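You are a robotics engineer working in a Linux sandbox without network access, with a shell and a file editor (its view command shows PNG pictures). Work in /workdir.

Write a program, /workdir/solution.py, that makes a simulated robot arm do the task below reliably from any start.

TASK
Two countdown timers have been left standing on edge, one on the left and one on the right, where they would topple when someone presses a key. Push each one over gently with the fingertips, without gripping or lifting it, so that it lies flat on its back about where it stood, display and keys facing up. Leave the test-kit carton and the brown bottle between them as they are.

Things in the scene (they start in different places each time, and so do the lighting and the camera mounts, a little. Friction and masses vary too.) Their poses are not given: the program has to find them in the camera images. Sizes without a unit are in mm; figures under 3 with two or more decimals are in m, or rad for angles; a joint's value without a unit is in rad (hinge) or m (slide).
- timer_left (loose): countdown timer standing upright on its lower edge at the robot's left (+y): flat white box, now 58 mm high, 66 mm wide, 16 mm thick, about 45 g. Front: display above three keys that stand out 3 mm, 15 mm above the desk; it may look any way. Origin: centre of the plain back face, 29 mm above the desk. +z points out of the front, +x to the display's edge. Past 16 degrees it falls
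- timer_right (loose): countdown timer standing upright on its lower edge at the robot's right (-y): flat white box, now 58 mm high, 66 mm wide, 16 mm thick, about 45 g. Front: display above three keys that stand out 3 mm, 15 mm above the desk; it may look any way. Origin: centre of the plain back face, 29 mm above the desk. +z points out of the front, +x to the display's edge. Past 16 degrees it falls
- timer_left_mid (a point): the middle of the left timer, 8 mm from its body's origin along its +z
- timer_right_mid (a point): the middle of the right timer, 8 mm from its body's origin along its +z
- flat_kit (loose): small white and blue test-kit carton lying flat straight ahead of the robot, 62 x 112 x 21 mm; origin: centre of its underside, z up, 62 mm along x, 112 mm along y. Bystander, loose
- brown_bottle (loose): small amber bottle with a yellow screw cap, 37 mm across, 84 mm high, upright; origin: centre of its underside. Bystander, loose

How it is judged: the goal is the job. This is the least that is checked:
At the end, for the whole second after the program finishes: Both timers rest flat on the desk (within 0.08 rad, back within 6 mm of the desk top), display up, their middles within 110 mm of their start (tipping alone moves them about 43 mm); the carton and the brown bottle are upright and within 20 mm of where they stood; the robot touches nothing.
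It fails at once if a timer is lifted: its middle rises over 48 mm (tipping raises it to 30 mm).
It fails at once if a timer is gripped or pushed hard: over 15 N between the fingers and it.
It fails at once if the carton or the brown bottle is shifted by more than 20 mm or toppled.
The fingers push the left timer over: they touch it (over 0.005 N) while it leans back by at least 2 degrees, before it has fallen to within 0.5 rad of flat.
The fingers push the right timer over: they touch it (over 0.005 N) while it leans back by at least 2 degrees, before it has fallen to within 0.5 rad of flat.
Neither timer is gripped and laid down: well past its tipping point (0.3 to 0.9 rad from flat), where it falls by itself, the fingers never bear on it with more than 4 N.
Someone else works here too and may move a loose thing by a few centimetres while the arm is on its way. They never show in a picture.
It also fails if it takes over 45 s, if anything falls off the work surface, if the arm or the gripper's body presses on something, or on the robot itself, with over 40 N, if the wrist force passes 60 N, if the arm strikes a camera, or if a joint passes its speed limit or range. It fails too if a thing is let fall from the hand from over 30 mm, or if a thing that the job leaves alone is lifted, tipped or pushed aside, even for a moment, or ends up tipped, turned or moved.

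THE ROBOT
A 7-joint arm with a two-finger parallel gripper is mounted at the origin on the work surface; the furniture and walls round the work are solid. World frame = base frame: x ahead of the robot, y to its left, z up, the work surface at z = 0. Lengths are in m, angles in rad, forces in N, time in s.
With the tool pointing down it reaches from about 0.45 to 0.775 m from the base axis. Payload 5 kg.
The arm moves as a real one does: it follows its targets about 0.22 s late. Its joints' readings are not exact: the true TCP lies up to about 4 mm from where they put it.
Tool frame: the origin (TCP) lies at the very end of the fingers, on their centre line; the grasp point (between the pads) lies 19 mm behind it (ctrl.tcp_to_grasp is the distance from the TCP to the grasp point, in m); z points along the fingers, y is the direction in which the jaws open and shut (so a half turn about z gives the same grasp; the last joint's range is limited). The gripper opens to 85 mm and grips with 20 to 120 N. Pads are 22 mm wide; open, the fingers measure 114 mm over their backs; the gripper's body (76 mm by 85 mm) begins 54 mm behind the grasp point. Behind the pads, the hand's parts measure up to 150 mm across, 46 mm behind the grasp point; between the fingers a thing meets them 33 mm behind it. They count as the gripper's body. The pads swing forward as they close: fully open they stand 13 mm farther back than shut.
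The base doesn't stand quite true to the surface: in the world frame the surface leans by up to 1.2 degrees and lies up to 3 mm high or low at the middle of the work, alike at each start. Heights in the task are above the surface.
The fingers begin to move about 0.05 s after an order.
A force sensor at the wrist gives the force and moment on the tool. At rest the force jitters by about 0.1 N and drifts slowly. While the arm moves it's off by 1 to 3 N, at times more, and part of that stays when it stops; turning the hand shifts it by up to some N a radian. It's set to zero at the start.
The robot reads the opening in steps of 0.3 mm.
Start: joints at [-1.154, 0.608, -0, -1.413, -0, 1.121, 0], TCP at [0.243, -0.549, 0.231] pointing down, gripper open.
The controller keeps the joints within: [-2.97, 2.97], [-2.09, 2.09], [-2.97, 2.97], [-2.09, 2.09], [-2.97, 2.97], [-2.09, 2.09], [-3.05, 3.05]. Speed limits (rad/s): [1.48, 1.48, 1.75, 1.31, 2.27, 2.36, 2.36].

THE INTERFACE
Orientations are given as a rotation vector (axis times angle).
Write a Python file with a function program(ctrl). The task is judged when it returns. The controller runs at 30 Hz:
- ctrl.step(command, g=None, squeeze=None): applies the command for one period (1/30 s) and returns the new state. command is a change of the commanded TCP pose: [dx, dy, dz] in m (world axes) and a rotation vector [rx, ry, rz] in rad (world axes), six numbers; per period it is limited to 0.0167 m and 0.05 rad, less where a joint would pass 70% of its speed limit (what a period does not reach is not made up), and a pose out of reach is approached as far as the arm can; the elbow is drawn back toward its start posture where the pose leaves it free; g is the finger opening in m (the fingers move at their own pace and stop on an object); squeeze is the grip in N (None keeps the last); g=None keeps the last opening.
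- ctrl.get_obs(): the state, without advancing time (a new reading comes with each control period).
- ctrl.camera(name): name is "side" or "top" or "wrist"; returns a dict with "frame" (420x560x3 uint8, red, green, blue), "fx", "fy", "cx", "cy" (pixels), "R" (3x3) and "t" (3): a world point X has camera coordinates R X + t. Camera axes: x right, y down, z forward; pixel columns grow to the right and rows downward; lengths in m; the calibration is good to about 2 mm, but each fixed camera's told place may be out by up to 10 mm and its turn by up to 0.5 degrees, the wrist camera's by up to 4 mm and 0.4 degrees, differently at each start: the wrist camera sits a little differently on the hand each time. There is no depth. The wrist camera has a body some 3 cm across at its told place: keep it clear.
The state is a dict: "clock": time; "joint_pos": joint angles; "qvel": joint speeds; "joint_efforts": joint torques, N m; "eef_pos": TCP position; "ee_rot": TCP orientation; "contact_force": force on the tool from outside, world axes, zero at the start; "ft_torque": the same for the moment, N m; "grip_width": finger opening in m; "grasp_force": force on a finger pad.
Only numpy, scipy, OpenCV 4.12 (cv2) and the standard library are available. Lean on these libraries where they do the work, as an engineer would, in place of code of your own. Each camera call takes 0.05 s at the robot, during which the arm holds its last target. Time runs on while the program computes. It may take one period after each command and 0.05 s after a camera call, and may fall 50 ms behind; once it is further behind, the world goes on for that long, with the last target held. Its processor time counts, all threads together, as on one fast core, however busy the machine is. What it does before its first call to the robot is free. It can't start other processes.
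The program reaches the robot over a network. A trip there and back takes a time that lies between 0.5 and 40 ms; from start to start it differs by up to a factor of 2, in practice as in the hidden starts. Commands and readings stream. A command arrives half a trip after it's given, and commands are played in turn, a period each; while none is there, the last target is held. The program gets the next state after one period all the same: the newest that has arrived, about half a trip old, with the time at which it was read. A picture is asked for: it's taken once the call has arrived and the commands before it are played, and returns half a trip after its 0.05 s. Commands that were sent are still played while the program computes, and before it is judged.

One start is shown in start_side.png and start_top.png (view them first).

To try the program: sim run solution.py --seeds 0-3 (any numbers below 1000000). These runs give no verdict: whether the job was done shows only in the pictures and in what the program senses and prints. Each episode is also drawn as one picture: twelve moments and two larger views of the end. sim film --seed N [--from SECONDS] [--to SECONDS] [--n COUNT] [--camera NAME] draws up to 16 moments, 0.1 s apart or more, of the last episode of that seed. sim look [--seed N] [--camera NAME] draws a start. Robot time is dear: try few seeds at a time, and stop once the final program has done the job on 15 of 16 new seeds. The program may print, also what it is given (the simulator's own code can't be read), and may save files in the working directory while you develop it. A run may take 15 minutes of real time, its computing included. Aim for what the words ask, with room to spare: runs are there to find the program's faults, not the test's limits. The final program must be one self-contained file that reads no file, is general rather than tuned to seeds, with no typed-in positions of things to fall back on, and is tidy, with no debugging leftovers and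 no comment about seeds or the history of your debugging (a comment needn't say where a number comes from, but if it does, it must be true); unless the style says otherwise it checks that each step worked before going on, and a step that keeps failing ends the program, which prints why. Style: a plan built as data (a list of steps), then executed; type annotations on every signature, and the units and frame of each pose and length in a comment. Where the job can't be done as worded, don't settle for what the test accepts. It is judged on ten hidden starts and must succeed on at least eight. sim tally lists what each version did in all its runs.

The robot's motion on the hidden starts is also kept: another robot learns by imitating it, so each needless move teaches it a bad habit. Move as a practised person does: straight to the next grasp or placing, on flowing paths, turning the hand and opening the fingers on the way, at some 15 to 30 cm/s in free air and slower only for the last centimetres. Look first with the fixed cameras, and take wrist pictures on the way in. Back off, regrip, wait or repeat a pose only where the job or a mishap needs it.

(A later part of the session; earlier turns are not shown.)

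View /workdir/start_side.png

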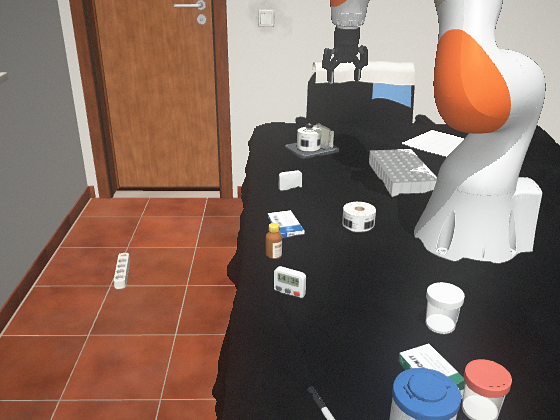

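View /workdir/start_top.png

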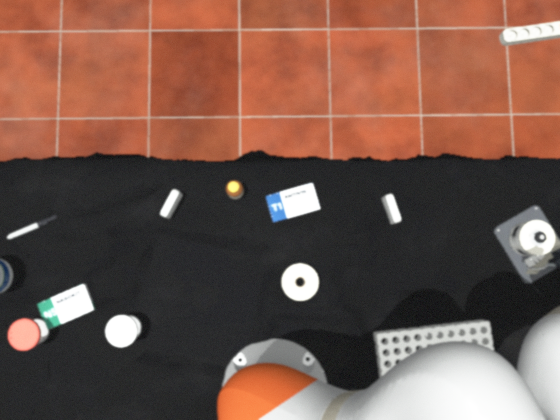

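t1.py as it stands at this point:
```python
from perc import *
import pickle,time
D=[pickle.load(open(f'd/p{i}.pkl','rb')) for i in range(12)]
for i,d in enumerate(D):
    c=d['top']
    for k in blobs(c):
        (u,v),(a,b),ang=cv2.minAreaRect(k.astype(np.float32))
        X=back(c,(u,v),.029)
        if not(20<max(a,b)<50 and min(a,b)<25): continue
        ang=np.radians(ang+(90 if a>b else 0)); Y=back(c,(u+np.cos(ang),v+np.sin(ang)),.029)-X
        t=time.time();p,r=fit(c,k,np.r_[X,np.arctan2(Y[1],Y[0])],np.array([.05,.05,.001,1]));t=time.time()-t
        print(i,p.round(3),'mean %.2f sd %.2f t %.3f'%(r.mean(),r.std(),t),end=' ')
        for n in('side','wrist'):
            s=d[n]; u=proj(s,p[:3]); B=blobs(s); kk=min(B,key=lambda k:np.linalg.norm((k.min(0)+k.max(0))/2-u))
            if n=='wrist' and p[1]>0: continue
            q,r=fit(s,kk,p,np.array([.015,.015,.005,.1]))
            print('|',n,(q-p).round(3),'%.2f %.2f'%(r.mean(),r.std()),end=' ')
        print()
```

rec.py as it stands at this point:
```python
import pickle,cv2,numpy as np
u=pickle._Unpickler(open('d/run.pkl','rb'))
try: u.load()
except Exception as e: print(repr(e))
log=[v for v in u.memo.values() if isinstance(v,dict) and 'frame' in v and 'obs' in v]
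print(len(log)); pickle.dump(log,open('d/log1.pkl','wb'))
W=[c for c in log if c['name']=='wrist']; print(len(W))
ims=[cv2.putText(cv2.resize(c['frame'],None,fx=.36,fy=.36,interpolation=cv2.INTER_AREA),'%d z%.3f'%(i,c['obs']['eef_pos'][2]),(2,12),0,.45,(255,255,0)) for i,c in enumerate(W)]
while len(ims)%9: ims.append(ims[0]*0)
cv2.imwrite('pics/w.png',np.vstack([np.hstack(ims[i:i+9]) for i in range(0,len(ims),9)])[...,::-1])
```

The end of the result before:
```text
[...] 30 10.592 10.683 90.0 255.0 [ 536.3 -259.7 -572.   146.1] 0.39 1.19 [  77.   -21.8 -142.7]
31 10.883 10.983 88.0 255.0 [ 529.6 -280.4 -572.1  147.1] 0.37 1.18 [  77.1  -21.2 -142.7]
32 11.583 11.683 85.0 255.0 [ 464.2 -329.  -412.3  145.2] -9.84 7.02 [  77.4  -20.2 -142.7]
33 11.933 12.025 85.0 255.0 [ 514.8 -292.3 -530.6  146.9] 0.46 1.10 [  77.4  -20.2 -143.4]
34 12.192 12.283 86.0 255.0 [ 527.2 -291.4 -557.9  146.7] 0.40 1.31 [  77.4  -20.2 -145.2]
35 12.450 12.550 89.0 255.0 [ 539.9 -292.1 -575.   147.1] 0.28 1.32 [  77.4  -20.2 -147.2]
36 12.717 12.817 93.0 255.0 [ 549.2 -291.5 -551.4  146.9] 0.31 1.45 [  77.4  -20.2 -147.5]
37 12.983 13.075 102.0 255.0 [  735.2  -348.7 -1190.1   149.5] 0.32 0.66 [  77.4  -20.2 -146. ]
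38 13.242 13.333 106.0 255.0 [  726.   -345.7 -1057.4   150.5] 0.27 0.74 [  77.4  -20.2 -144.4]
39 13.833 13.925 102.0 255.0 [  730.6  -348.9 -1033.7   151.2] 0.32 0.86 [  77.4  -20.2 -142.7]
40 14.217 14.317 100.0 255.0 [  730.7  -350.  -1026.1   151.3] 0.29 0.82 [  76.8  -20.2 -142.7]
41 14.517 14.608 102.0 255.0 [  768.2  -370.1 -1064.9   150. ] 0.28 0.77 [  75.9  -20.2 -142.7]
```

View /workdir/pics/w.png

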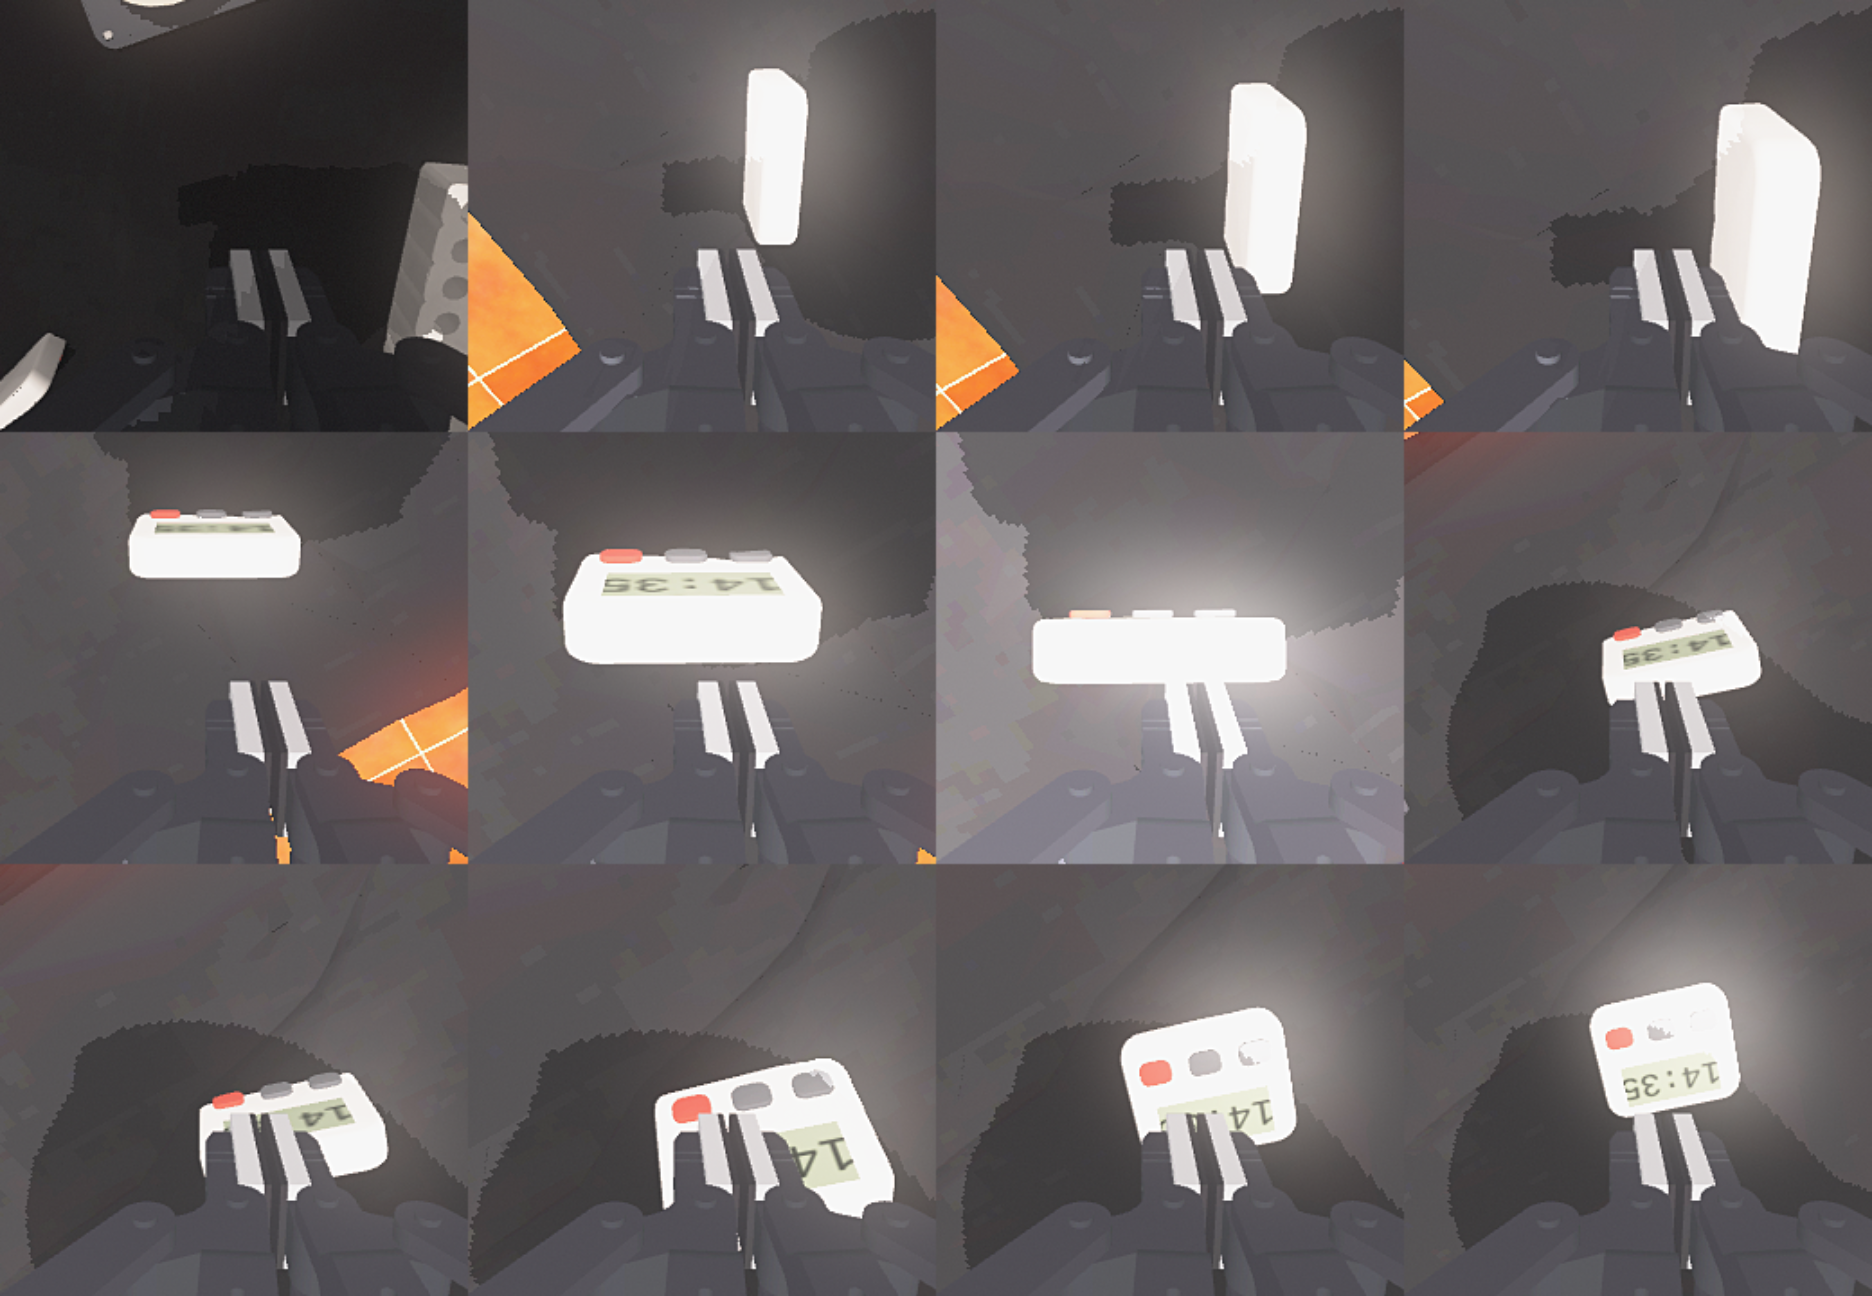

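```bash
cd /workdir; cat > solution.py <<'E'
"""Push two upright countdown timers over onto their backs with the shut fingertips.

The top camera finds the timers, the side camera tells front from back, and the wrist camera
corrects both on the way in. Each timer is pushed high on its front until it falls by itself.

Lengths are in m, angles in rad, times in s, forces in N. Frames:
  world  the robot's base: x ahead, y left, z up
  tool   origin at the TCP, z along the fingers, y along the jaws, the camera on the +x side
  timer  origin at its middle, x out of the front, z toward the display's edge
A timer's pose is [x, y, z, yaw] in the world frame: its middle, and the direction in which
its front looks while it stands. A hand pose is [radius, azimuth, z, heading] in the world
frame: the TCP in cylinder coordinates about the base, and the direction of the tool's x axis.
"""
from __future__ import annotations

from dataclasses import dataclass
from typing import Any, Callable, Iterator

import cv2
import numpy as np
from scipy.optimize import least_squares
from scipy.spatial.transform import Rotation

Array = np.ndarray

# The timer (m, timer frame).
THICKNESS, WIDTH, HEIGHT = 0.016, 0.066, 0.058
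CORNER_RADIUS, BEVEL = 0.006, 0.0015
RED_KEY = np.array([0.010, 0.020, -0.014])
DISPLAY = np.array([[THICKNESS / 2, y, z] for y in np.linspace(-0.02, 0.02, 11)
                    for z in (0.007, 0.011, 0.015)])
PLAIN_FACE = np.array([[THICKNESS / 2, y, -0.003] for y in np.linspace(-0.02, 0.02, 11)])

# Vision.
ANGLES = np.linspace(0.0, 2 * np.pi, 32, endpoint=False)  # rad, image
DIRECTIONS = np.stack([np.cos(ANGLES), np.sin(ANGLES)])   # outlines are compared along these
MAX_MISFIT = 1.0       # px, mean gap between a timer's outline and the model's
MAX_SHIFT = 0.075      # m, world: how far from its last place a timer is sought
MAX_RISE = 0.018       # m, world z: how far from its expected height a timer may seem
SURE = 0.5             # evidence needed to tell the front from the back
# Outline of the shut hand as the wrist camera sees it, with a margin (m, tool frame).
HAND_OUTLINE = np.array([[0.014, -0.019, 0.002], [0.014, 0.019, 0.002], [0.014, 0.021, -0.033],
                         [0.018, 0.045, -0.048], [0.018, 0.110, -0.075], [0.0, 0.110, -0.120],
                         [0.0, -0.110, -0.120], [0.018, -0.110, -0.075],
                         [0.018, -0.045, -0.048], [0.014, -0.021, -0.033]])

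# Motion.
PERIOD = 1 / 30        # s
LAG = 0.22             # s, by which the arm follows its targets
FREE_SPEED = 0.27      # m/s
TOP_SPEED = 0.32       # m/s, while making up the time that a picture took
PUSH_SPEED = 0.06      # m/s
TURN_SPEED = 1.2       # rad/s
MAX_TWIST = 2.7        # rad, heading minus azimuth: the last joint's usable range
REACH = (0.33, 0.775)  # m from the base axis: where a timer can be worked on
WRIST_RADIUS = 0.44    # m from the base axis: the hand leans to keep the wrist outside this
WRIST_TO_TCP = 0.30    # m
FINGER_GAP = 0.002     # m: shut, without the pads pressing on each other
TRAVEL_Z = 0.125       # m, world z of the TCP: clears the bottle
HOVER_Z = 0.085        # m, world z of the TCP: clears a standing timer
OVERLOOK_Z = 0.19      # m, world z of the TCP: for a wider view after a mishap
PUSH_Z = 0.015         # m, timer z of the TCP: high enough to tip it rather than slide it
PUSH_FROM = 0.036      # m, timer x of the TCP before the push
PUSH_TO = -0.011       # m, timer x of the TCP after the push: well past the tipping point
BUMP_FORCE = 8.0       # N
ATTEMPTS = 3


class StepFailed(Exception):
    """A step did not do its work; the message says why."""


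def wrap(angle: float) -> float:
    """The same angle (rad) within -pi..pi."""
    return (angle + np.pi) % (2 * np.pi) - np.pi


# ---------------------------------------------------------------- seeing

def rounded_box() -> Array:
    """Points (m, timer frame) whose convex hull is the timer's case."""
    arc = np.linspace(0.0, np.pi / 2, 4)
    rims = ((CORNER_RADIUS, THICKNESS / 2), (CORNER_RADIUS - BEVEL, THICKNESS / 2 + BEVEL))
    corner = np.array([[x - BEVEL, WIDTH / 2 - CORNER_RADIUS + r * np.cos(a),
                        HEIGHT / 2 - CORNER_RADIUS + r * np.sin(a)]
                       for r, x in rims for a in arc])
    return np.vstack([corner * [i, j, k] for i in (-1, 1) for j in (-1, 1) for k in (-1, 1)])


CASE = rounded_box()


def place(points: Array, pose: Array, lying: bool = False) -> Array:
    """Timer-frame points (m) in the world frame, for a timer standing or on its back."""
    if lying:
        points = points[..., ::-1] * [-1, 1, 1]
    c, s = np.cos(pose[3]), np.sin(pose[3])
    return points @ np.array([[c, s, 0], [-s, c, 0], [0, 0, 1]]) + pose[:3]


def turned_round(pose: Array) -> Array:
    """The timer pose (m and rad, world) with front and back exchanged."""
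    return np.r_[pose[:3], wrap(pose[3] + np.pi)]


class View:
    """One picture with its calibration, and which of its pixels are free of the hand."""

    def __init__(self, shot: dict[str, Any], hand_outline: Array | None = None) -> None:
        """hand_outline: pixels of a polygon that hides the scene."""
        self.rgb = np.asarray(shot["frame"])
        self.rotation, self.shift = np.asarray(shot["R"]), np.asarray(shot["t"])
        self.focal = np.array([shot["fx"], shot["fy"]])   # px
        self.centre = np.array([shot["cx"], shot["cy"]])  # px
        self.eye = -self.rotation.T @ self.shift          # m, world
        self.white = cv2.min(cv2.min(self.rgb[..., 0], self.rgb[..., 1]), self.rgb[..., 2])
        self.free = np.ones(self.white.shape, np.uint8)
        if hand_outline is not None:
            cv2.fillPoly(self.free, [np.rint(hand_outline).astype(np.int32)], 0)

    def project(self, points: Array) -> Array:
        """Pixels of world points (m)."""
        local = points @ self.rotation.T + self.shift
        return local[..., :2] / np.maximum(local[..., 2:], 0.01) * self.focal + self.centre

    def point_at(self, pixel: Array, z: float) -> Array:
        """The world point (m) seen at a pixel, given its world height z (m)."""
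        ray = self.rotation.T @ np.r_[(pixel - self.centre) / self.focal, 1.0]
        return self.eye + ray * (z - self.eye[2]) / ray[2]

    def scale(self, point: Array) -> float:
        """Pixels per m at a world point (m)."""
        return float(self.focal[0] / max((self.rotation @ point + self.shift)[2], 0.01))

    def colours(self, pixels: Array) -> Array:
        """The colours of those of the pixels that are in the picture and not hidden."""
        u, v = np.rint(pixels).astype(int).T
        inside = (u >= 0) & (v >= 0) & (u < self.free.shape[1]) & (v < self.free.shape[0])
        u, v = u[inside], v[inside]
        return self.rgb[v, u][self.free[v, u] > 0].astype(float)

    def outlines(self, point: Array, radius: float) -> Iterator[tuple[Array, Array]]:
        """White patches of a timer's size within radius (m) of a world point (m).

        Yields each patch's outline (px), and for each outline point whether it is a true
        edge rather than a cut by the hand or the picture's border. Shade and glare call for
        different thresholds, so the patches come once for each of several.
        """
        scale = self.scale(point)
        middle, size = self.project(point), self.white.shape[::-1]
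        u0, v0 = np.clip(middle - radius * scale, 0, size).astype(int)
        u1, v1 = np.clip(middle + radius * scale, 0, size).astype(int)
        white, free = self.white[v0:v1, u0:u1], self.free[v0:v1, u0:u1]
        if free.sum() < 400:
            return
        cloth = float(np.percentile(white[free > 0], 60))
        uncut = cv2.erode(free, np.ones((3, 3), np.uint8), borderValue=0) > 0
        for share in (0.35, 0.2, 0.6):
            mask = (white > cloth + share * (255 - cloth)).astype(np.uint8) & free
            for contour in cv2.findContours(mask, cv2.RETR_EXTERNAL, cv2.CHAIN_APPROX_NONE)[0]:
                length = max(cv2.minAreaRect(contour)[1]) / scale
                area = cv2.contourArea(cv2.convexHull(contour)) / scale ** 2
                if 0.5 * WIDTH < length < 1.8 * WIDTH and area > 0.5 * WIDTH * THICKNESS:
                    pixels = contour[:, 0]
                    yield pixels + [u0, v0], uncut[pixels[:, 1], pixels[:, 0]]


@dataclass(frozen=True)
class Sighting:
    pose: Array    # timer pose (m and rad, world), possibly with front and back exchanged
    misfit: float  # px
    shown: float   # share of the outline that was in view


def fit_outline(view: View, outline: Array, true_edge: Array, guess: Array, spread: Array,
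                lying: bool = False) -> Sighting:
    """Fit the case to an outline (px), from a timer pose and its spread (m and rad, world)."""
    reaches = outline @ DIRECTIONS
    usable = true_edge[reaches.argmax(axis=0)]
    if usable.mean() < 0.5:
        return Sighting(guess, np.inf, float(usable.mean()))
    directions = DIRECTIONS[:, usable]
    seen = reaches.max(axis=0)[usable] + 0.3  # px; the edge lies just outside its pixels' centres

    def gaps(pose: Array) -> Array:
        model = (view.project(place(CASE, pose, lying)) @ directions).max(axis=0)
        return np.r_[model - seen, (pose - guess) / spread]

    start = guess.copy()
    start[:3] = view.point_at((outline.min(axis=0) + outline.max(axis=0)) / 2, guess[2])
    fit = least_squares(gaps, start, x_scale=[0.01, 0.01, 0.01, 0.3], loss="soft_l1",
                        f_scale=0.7, ftol=1e-3, max_nfev=15)
    return Sighting(fit.x, float(np.abs(fit.fun[:-4]).mean()), float(usable.mean()))


def sight(view: View, guess: Array, lying: bool = False) -> Sighting | None:
    """Look for a timer near the pose guess (m and rad, world)."""
    spread = np.array([0.05, 0.05, 0.004, 0.5])  # m and rad, world
    tolerance = MAX_MISFIT * max(1.0, view.scale(guess[:3]) / 1000)  # px
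    best = None
    for outline, true_edge in view.outlines(guess[:3], MAX_SHIFT + WIDTH / 2):
        seen = fit_outline(view, outline, true_edge, guess, spread, lying)
        off = seen.pose - guess  # m and rad, world
        if (seen.misfit < (best.misfit if best else tolerance)
                and np.hypot(off[0], off[1]) < MAX_SHIFT and abs(off[2]) < MAX_RISE):
            best = seen
            if best.misfit < 0.35 * tolerance:
                break
    return best


def front_evidence(view: View, pose: Array, lying: bool = False) -> float:
    """How well the picture bears out a front where the pose (m and rad, world) puts it.

    The red key and the greenish display each count up to 1; a blank face counts -1.
    """
    key = place(RED_KEY, pose, lying)  # m, world
    scale = view.scale(key)
    span = np.arange(-1 - int(0.003 * scale), 2 + int(0.003 * scale))  # px
    patch = view.colours(view.project(key) + np.dstack(np.meshgrid(span, span)).reshape(-1, 2))
    red = 0.0
    if len(patch):
        redness = np.max(patch[:, 0] - patch[:, 1:].max(axis=1))
        red = float(np.clip((redness - 22) / 30, 0, 1))

    normal = place(np.array([1.0, 0.0, 0.0]), pose, lying) - pose[:3]  # world
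    line_of_sight = view.eye - key                                     # m, world
    face_on = normal @ line_of_sight / np.linalg.norm(line_of_sight)
    display, plain = (view.colours(view.project(place(points, pose, lying)))
                      for points in (DISPLAY, PLAIN_FACE))
    if face_on * scale * HEIGHT < 7 or len(display) < len(DISPLAY) / 2 or len(plain) < 3:
        return red
    display_blue, plain_blue = (np.median(c[:, 2] / (c[:, 1] + 1)) for c in (display, plain))
    green = float(np.clip((plain_blue - display_blue - 0.04) / 0.05, 0, 1))
    return red + green if red + green > 0 else -1.0


@dataclass
class Timer:
    """What is known of one timer."""
    name: str
    side: int                  # sign of its world y
    pose: Array | None = None  # timer pose (m and rad, world) while it stands
    evidence: float = 0.0      # that the pose has front and back the right way round

    def weigh_facing(self, view: View, pose: Array) -> None:
        """Add a picture's evidence; pose (m and rad, world) is where that picture shows it."""
        if np.cos(pose[3] - self.pose[3]) < 0:
            pose = turned_round(pose)
        total = (self.evidence + front_evidence(view, pose)
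                 - front_evidence(view, turned_round(pose)))
        if total < 0:
            self.pose = turned_round(self.pose)
        self.evidence = min(abs(total), 2.0)

    def update(self, view: View) -> Sighting | None:
        """Correct the pose from a wrist picture, if that shows the timer standing."""
        seen = sight(view, self.pose)
        if seen:
            turned = np.cos(seen.pose[3] - self.pose[3]) < 0
            self.pose = turned_round(seen.pose) if turned else seen.pose
            self.weigh_facing(view, self.pose)
        return seen

    def ahead(self, distance: float) -> Array:
        """The world point (m) at pushing height, a distance (m) ahead of its middle."""
        return place(np.array([distance, 0.0, PUSH_Z]), self.pose)


def standing_timers(top: View) -> list[Sighting]:
    """Everything within reach that has a standing timer's outline from above, best first."""
    spread = np.array([0.05, 0.05, 0.001, 1.0])  # m and rad, world
    found = []
    for outline, true_edge in top.outlines(top.point_at(top.centre, HEIGHT / 2), REACH[1]):
        along_u, along_v, u, v = cv2.fitLine(outline.astype(np.float32), cv2.DIST_L2,
                                             0, 0.01, 0.01).ravel()
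        middle = top.point_at(np.array([u, v]), HEIGHT / 2)                            # m, world
        across = top.point_at(np.array([u - along_v, v + along_u]), HEIGHT / 2) - middle
        if middle[0] > 0 and REACH[0] < np.hypot(middle[0], middle[1]) < REACH[1]:
            guess = np.r_[middle, np.arctan2(across[1], across[0])]
            found.append(fit_outline(top, outline, true_edge, guess, spread))
    return sorted((s for s in found if s.misfit < MAX_MISFIT and s.shown == 1),
                  key=lambda s: s.misfit)


# ---------------------------------------------------------------- moving

@dataclass(frozen=True)
class Stroke:
    """A smooth change of the hand pose. Strokes add up, so overlapping ones round corners."""
    change: Array    # hand pose difference (m and rad, world)
    start: float     # s
    duration: float  # s
    ramp: float      # s, spent speeding up, and again slowing down

    def progress(self, time: float) -> float:
        """The share of the change that is made by a time (s)."""
        cruise = self.duration - self.ramp  # s

        def ramp_up(t: float) -> float:
            phase = np.clip(t / self.ramp, 0, 1)
            return (self.ramp / 2 * (phase - np.sin(np.pi * phase) / np.pi)
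                    + max(t - self.ramp, 0.0))

        return (ramp_up(time - self.start) - ramp_up(time - self.start - cruise)) / cruise


def tcp_of(hand: Array) -> Array:
    """The TCP (m, world) of a hand pose."""
    return np.array([hand[0] * np.cos(hand[1]), hand[0] * np.sin(hand[1]), hand[2]])


def orientation_of(hand: Array) -> Rotation:
    """The tool's orientation (world): down, leaning only where the arm cannot fold further."""
    short = 0.005 * np.logaddexp(0.0, (WRIST_RADIUS - hand[0]) / 0.005)  # m, a soft max(0, ...)
    lean = np.arcsin(short / WRIST_TO_TCP) * np.array([-np.sin(hand[1]), np.cos(hand[1]), 0.0])
    return Rotation.from_rotvec(lean) * Rotation.from_euler("xz", [np.pi, hand[3]])


class Robot:
    """Plays strokes on the arm and takes pictures."""

    def __init__(self, ctrl: Any) -> None:
        self.ctrl = ctrl
        self.state = ctrl.get_obs()
        self.strokes: list[Stroke] = []
        self.anchor()

    def anchor(self) -> None:
        """Start planning afresh from where the arm, at rest, really is."""
        self.sent_tcp = np.array(self.state["eef_pos"])                     # m, world
        self.sent_orientation = Rotation.from_rotvec(self.state["ee_rot"])  # world
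        x, y, z = self.sent_tcp
        azimuth, x_axis = np.arctan2(y, x), self.sent_orientation.apply([1.0, 0.0, 0.0])
        heading = azimuth + wrap(np.arctan2(x_axis[1], x_axis[0]) - azimuth)
        self.origin = np.array([np.hypot(x, y), azimuth, z, heading])       # hand pose
        self.strokes = []

    @property
    def now(self) -> float:
        """The robot's clock (s)."""
        return float(self.state["clock"])

    @property
    def end(self) -> float:
        """When (s) the last stroke is over."""
        return max([self.now] + [s.start + s.duration for s in self.strokes])

    @property
    def goal(self) -> Array:
        """The hand pose (m and rad, world) at which the strokes end."""
        return self.origin + sum(s.change for s in self.strokes)

    def planned(self, time: float) -> Array:
        """The hand pose (m and rad, world) to be commanded at a time (s)."""
        return self.origin + sum(s.change * s.progress(time) for s in self.strokes)

    def way_left(self) -> float:
        """The level distance (m, world) from the commanded TCP to the goal."""
        return float(np.linalg.norm((tcp_of(self.goal) - self.sent_tcp)[:2]))

    def glide(self, point: Array, heading: float, speed: float, ramp: float) -> float:
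        """Add a level stroke to above a world point (m), turning to a heading (rad, world).

        speed is in m/s and ramp in s. Returns when (s) the stroke is over.
        """
        goal = self.goal
        target = np.array([np.hypot(point[0], point[1]), np.arctan2(point[1], point[0]),
                           goal[2], heading])
        change = target - goal
        length = np.hypot(change[0], change[1] * (goal[0] + target[0]) / 2)  # m
        turn = max(abs(change[3]), abs(change[3] - change[1]))               # rad
        duration = ramp + max(ramp, length / speed, turn / TURN_SPEED)
        self.strokes.append(Stroke(change, self.now, duration, ramp))
        return self.now + duration

    def climb(self, z: float, duration: float, delay: float = 0.0) -> None:
        """Add a stroke up or down to world z (m), taking a duration (s) after a delay (s)."""
        change = np.array([0.0, 0.0, z - self.goal[2], 0.0])
        self.strokes.append(Stroke(change, self.now + delay, duration, duration / 2))

    def tick(self) -> None:
        """Follow the strokes for one period."""
        hand = self.planned(self.now + PERIOD)
        move = tcp_of(hand) - self.sent_tcp                                     # m, world
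        turn = (orientation_of(hand) * self.sent_orientation.inv()).as_rotvec()  # rad, world
        excess = max(1.0, np.linalg.norm(move) / (TOP_SPEED * PERIOD),
                     np.linalg.norm(turn) / (1.1 * TURN_SPEED * PERIOD))
        move, turn = move / excess, turn / excess
        self.sent_tcp = self.sent_tcp + move
        self.sent_orientation = Rotation.from_rotvec(turn) * self.sent_orientation
        self.state = self.ctrl.step(np.r_[move, turn], g=FINGER_GAP, squeeze=20.0)

    def run_until(self, time: float) -> None:
        """Follow the strokes up to a time (s)."""
        while self.now < time:
            self.tick()

    def look(self, camera: str) -> View:
        """Take a picture."""
        shot = self.ctrl.camera(camera)
        self.state = self.ctrl.get_obs()
        if camera != "wrist":
            return View(shot)
        tool = Rotation.from_rotvec(self.state["ee_rot"])
        return View(shot, View(shot).project(tool.apply(HAND_OUTLINE) + self.state["eef_pos"]))
E
cat > t3.py <<'E'
from solution import *
import pickle,time
D=[pickle.load(open(f'd/p{i}.pkl','rb')) for i in range(12)]
for i,d in enumerate(D):
    top,side=View(d['top']),View(d['side'])
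    t=time.time(); F=standing_timers(top); t=time.time()-t
    print(i,'%.3f'%t,[(round(s.pose[1],2),round(s.misfit,2)) for s in F])
    for sg in(1,-1):
        s=[s for s in F if s.pose[1]*sg>0][0]
        t=time.time();q=sight(side,s.pose);t=time.time()-t
        print('   ',s.pose.round(3),'top',front_evidence(top,s.pose),front_evidence(top,turned_round(s.pose)),end=' ')
        if q: print('side',(q.pose-s.pose).round(3),round(q.misfit,2),front_evidence(side,q.pose),front_evidence(side,turned_round(q.pose)),'%.3f'%t)
        else: print('none')
log=pickle.load(open('d/log1.pkl','rb'))
W=[c for c in log if c['name']=='wrist']
ims=[]
for i,c in enumerate(W):
    o=c['obs'];v=View(c);v=View(c,v.project(Rotation.from_rotvec(o['ee_rot']).apply(HAND_OUTLINE)+o['eef_pos']))
    p0=np.array([.3833,-.2729,.029,2.5646-np.pi]) if i<58 else np.array([.407,.3436,.029,2.82-np.pi])
    ly=44<=i<58 or i>=77
    if ly: p0=np.r_[place(np.array([-.037,0,-.021]),p0),p0[3]]
    t=time.time();q=sight(v,p0,ly);t=time.time()-t
    print(i,'%.3f'%t,q and ((q.pose*[1e3,1e3,1e3,57.3]).round(1),round(q.misfit,2),q.shown,front_evidence(v,q.pose,ly),front_evidence(v,turned_round(q.pose),ly)))
    if i in(4,9,13,19,39,65): 
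        im=v.rgb.copy();cv2.drawContours(im,cv2.findContours(v.free,cv2.RETR_LIST,1)[0],-1,(0,255,0));ims.append(im)
cv2.imwrite('pics/w.png',np.vstack([np.hstack(ims[:3]),np.hstack(ims[3:])])[...,::-1])
E
python t3.py | sed 's/np.float64//g'
```

View /workdir/pics/w.png

```text
0 0.095 [((-0.24), 0.26), ((0.26), 0.31), ((-0.24), 0.31), ((0.26), 0.46)]
    [ 0.428  0.256  0.029 -3.043] top 0.0 0.0 none
    [ 0.424 -0.239  0.029 -1.697] top 0.0 0.0 none
1 0.073 [((-0.25), 0.33), ((0.27), 0.63), ((-0.25), 0.64)]
    [ 0.41   0.267  0.029 -2.539] top 0.0 0.0 none
    [ 0.427 -0.249  0.029 -2.825] top 0.0 0.8666666666666667 none
2 0.082 [((0.34), 0.41), ((-0.27), 0.46)]
    [0.407 0.344 0.029 2.813] top 0.0 0.9333333333333333 none
    [ 0.383 -0.274  0.029  2.55 ] top 0.7 0.0 side [ 0.002 -0.036 -0.006  0.082] 0.53 1.7026772328121662 0.0 0.023
3 0.087 [((0.24), 0.23), ((-0.29), 0.27), ((0.24), 0.54), ((-0.29), 0.74)]
    [ 0.378  0.238  0.029 -2.627] top 1.0 0.0 side [-0.004 -0.027 -0.018 -0.027] 0.44 0.0 -1.0 0.025
    [ 0.39  -0.292  0.029 -2.115] top 0.0 1.0 side [-0.005 -0.027 -0.003 -0.111] 0.52 0.0 2.0 0.035
4 0.087 [((-0.28), 0.36), ((0.29), 0.44)]
    [ 0.429  0.289  0.029 -2.617] top 0.0 0.0 none
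    [ 0.405 -0.285  0.029 -1.997] top 0.0 1.0 none
5 0.069 [((0.33), 0.48), ((-0.29), 0.91)]
    [0.421 0.326 0.029 1.744] top 0.0 0.0 none
    [ 0.389 -0.294  0.029 -2.865] top 0.0 0.23333333333333334 none
6 0.057 [((-0.26), 0.47), ((0.27), 0.48)]
    [0.401 0.266 0.029 2.33 ] top 0.0 0.0 none
    [ 0.429 -0.263  0.029  2.085] top 0.7666666666666667 0.0 side [-0.005 -0.001 -0.003  0.099] 0.47 2.0 0.0 0.033
7 0.082 [((0.34), 0.54), ((-0.25), 0.62), ((-0.25), 0.97)]
    [ 0.414  0.338  0.029 -1.709] top 0.0 0.0 none
    [ 0.403 -0.246  0.029  2.013] top 0.0 0.0 side [-0.001 -0.028 -0.012  0.121] 0.56 -1.0 0.0 0.033
8 0.081 [((-0.29), 0.4), ((0.33), 0.6)]
    [0.4   0.33  0.029 1.774] top 0.0 0.9 none
    [ 0.418 -0.295  0.029  2.337] top 1.0 0.0 side [-0.007 -0.044 -0.004  0.072] 0.59 1.3383399209486166 0.0 0.040
9 0.074 [((-0.23), 0.39), ((0.25), 0.43), ((-0.23), 0.91)]
    [0.439 0.252 0.029 1.715] top 0.0 1.0 none
    [ 0.435 -0.232  0.029  2.594] top 0.0 0.0 none
10 0.078 [((-0.33), 0.2), ((0.26), 0.24), ((0.26), 0.47), ((-0.33), 0.88)]
    [ 0.433  0.256  0.029 -2.212] top 0.0 0.0 none
    [ 0.409 -0.327  0.029  2.143] top 0.0 0.0 side [ 0.003 -0.009 -0.011  0.037] 0.51 -1.0 0.0 0.016
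11 0.070 [((-0.22), 0.33), ((0.28), 0.6), ((-0.23), 0.84)]
    [ 0.383  0.283  0.029 -2.941] top 0.0 0.0 none
    [ 0.383 -0.224  0.029 -2.305] top 0.0 1.0 side [ 0.026 -0.051 -0.016 -0.043] 0.69 0.0 2.0 0.018
0 0.001 None
1 0.001 None
2 0.001 None
3 0.000 None
4 0.000 None
5 0.001 None
6 0.000 None
7 0.001 None
8 0.001 None
9 0.001 None
10 0.022 (array([ 391.5, -281.2,   20.9,  -33.8]), 0.88, 0.59375, -1.0, 0.0)
11 0.012 (array([ 390.7, -280.4,   12.9,  -33.7]), 0.38, 0.59375, -1.0, 0.0)
12 0.015 (array([ 391.3, -283.7,   25.8,  -32.5]), 0.48, 0.59375, -1.0, 0.0)
13 0.006 (array([ 390.3, -281.1,   12.3,  -33.5]), 0.41, 0.6875, -1.0, 0.0)
14 0.020 (array([ 390.8, -281.3,   15.2,  -33.7]), 0.41, 0.625, -1.0, 0.0)
15 0.006 (array([ 389.6, -281.6,   19.7,  -30.4]), 0.3, 0.5, -1.0, 0.0)
16 0.005 (array([ 389.7, -281.1,   17.5,  -31.6]), 0.29, 0.53125, -1.0, 0.0)
17 0.006 (array([ 389.1, -280.3,   16.3,  -31.3]), 0.23, 0.53125, -1.0, 0.0)
18 0.022 None
19 0.022 (array([ 387.9, -280.2,   20.4,  -27.3]), 1.44, 0.625, 0.0, 0.0)
20 0.005 (array([ 391.1, -283.7,   25.7,  -32.5]), 0.45, 0.59375, -1.0, 0.0)
21 0.005 (array([ 390.5, -282. ,   16.1,  -32.8]), 0.43, 0.65625, -1.0, 0.0)
22 0.004 (array([ 391.6, -284.4,   25.8,  -33. ]), 0.29, 0.53125, -1.0, 0.0)
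23 0.006 (array([ 392.1, -285.6,   27.8,  -33.3]), 0.24, 0.5625, 0.0, 0.0)
24 0.005 (array([ 392.4, -286. ,   24. ,  -33.7]), 0.2, 0.78125, 0.0, 0.0)
25 0.005 (array([ 392.4, -287.3,   24.2,  -33.2]), 0.25, 1.0, 0.0, 1.0)
26 0.006 (array([ 392.3, -288.4,   24.5,  -32.7]), 0.27, 1.0, 0.0, 1.0)
27 0.005 (array([ 391.8, -289.6,   25.7,  -32.6]), 0.3, 1.0, 0.0, 1.0)
28 0.006 (array([ 391.3, -290.2,   25.5,  -32.7]), 0.3, 1.0, 0.0, 2.0)
29 0.005 (array([ 390.6, -290.8,   26.1,  -32.5]), 0.29, 1.0, 0.0, 2.0)
30 0.006 (array([ 390.3, -291.4,   25.5,  -32.7]), 0.22, 1.0, 0.0, 2.0)
31 0.005 (array([ 390. , -291.6,   25.6,  -32.9]), 0.24, 1.0, 0.0, 2.0)
32 0.005 (array([ 389.7, -291.8,   25.3,  -33.3]), 0.28, 1.0, 0.0, 2.0)
33 0.005 (array([ 389.7, -291.8,   25.6,  -33.3]), 0.24, 1.0, 0.0, 2.0)
34 0.005 (array([ 389.8, -291.8,   25.5,  -32.9]), 0.36, 1.0, 0.0, 2.0)
35 0.006 (array([ 389.6, -291.8,   26.2,  -32.9]), 0.28, 1.0, 0.0, 2.0)
36 0.005 (array([ 389.6, -291.9,   26.1,  -32.9]), 0.36, 1.0, 0.0, 2.0)
37 0.005 (array([ 389.7, -291.8,   26.5,  -32.9]), 0.38, 1.0, 0.0, 2.0)
38 0.005 (array([ 389.7, -291.9,   26.6,  -32.7]), 0.5, 0.9375, 0.0, 2.0)
39 0.006 (array([ 389.7, -291.9,   26.7,  -33.2]), 0.48, 0.90625, 0.0, 2.0)
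40 0.006 (array([ 389.6, -292. ,   26.8,  -32.9]), 0.51, 0.875, 0.0, 2.0)
41 0.006 (array([ 389.7, -291.9,   27.5,  -33.8]), 0.42, 0.78125, 0.0, 1.9827088759767573)
42 0.015 (array([ 389.1, -291.1,   24.9,  -34.3]), 1.88, 0.75, 0.0, 2.0)
43 0.018 None
44 0.005 (array([ 353.5, -269. ,    6.1,  -32.5]), 0.4, 0.875, -1.0, -1.0)
45 0.005 (array([ 353.8, -269.3,    6.4,  -32.5]), 0.37, 0.78125, -1.0, -1.0)
46 0.004 (array([ 353.9, -269.3,    6.9,  -33.2]), 0.44, 0.8125, -1.0, -1.0)
47 0.005 (array([ 354. , -269.2,    6.7,  -33.1]), 0.44, 0.8125, -1.0, -1.0)
48 0.005 (array([ 353.9, -269.2,    6.5,  -33.1]), 0.46, 0.90625, -1.0, -1.0)
49 0.004 (array([ 353.9, -269. ,    6. ,  -33.2]), 0.46, 1.0, -1.0, -1.0)
50 0.005 (array([ 354. , -269. ,    5.4,  -32.4]), 0.38, 1.0, -1.0, -1.0)
51 0.004 (array([ 354. , -269.1,    4.5,  -33.2]), 0.37, 1.0, -1.0, -1.0)
52 0.004 (array([ 354.1, -269.1,    4.1,  -33.1]), 0.31, 1.0, -1.0, -1.0)
53 0.005 (array([ 354.3, -269.1,    4.1,  -33. ]), 0.35, 1.0, -1.0, -1.0)
54 0.004 (array([ 354.6, -269. ,    4. ,  -32.7]), 0.32, 1.0, -1.0, -1.0)
55 0.007 (array([ 355.6, -268.8,    3.6,  -32.6]), 0.36, 1.0, -1.0, -1.0)
56 0.014 (array([ 356.4, -269.3,    1.8,  -33.5]), 0.47, 1.0, -1.0, -1.0)
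57 0.014 (array([ 356.3, -270.3,    0.7,  -33.5]), 0.51, 1.0, -1.0, -1.0)
58 0.000 None
59 0.000 None
60 0.000 None
61 0.001 None
62 0.001 None
63 0.001 None
64 0.001 None
65 0.018 (array([411.1, 333.6,  27.9, -17. ]), 0.45, 0.5, 1.0, 0.0)
66 0.018 (array([410.4, 334.5,  23. , -15.8]), 0.7, 0.625, 1.0, 0.0)
67 0.001 None
68 0.001 None
69 0.001 None
70 0.001 None
71 0.001 None
72 0.001 None
73 0.001 None
74 0.001 None
75 0.001 None
76 0.002 None
77 0.001 None
78 0.008 (array([374.5, 345.5,   5.6, -17.5]), 0.31, 0.53125, 0.0, 0.0)
79 0.019 (array([374.2, 345.5,   5. , -17.3]), 0.56, 0.5625, 0.0, 0.0)
80 0.007 (array([374.6, 345.5,   5.4, -17.5]), 0.28, 0.53125, 0.0, 0.0)
81 0.007 (array([374.8, 345.5,   5.9, -17.4]), 0.33, 0.53125, 0.0, 0.0)
82 0.008 (array([374.7, 345.6,   5.2, -17.6]), 0.31, 0.53125, 1.0, 0.0)
83 0.006 (array([374.9, 345.7,   6. , -17.7]), 0.31, 0.53125, 1.0, -1.0)
84 0.017 (array([374.7, 345.9,   4.7, -18. ]), 0.35, 0.53125, 1.0, -1.0)
85 0.018 (array([374.9, 345.9,   4.9, -18.3]), 0.29, 0.53125, 1.6926890865063913, -1.0)
```

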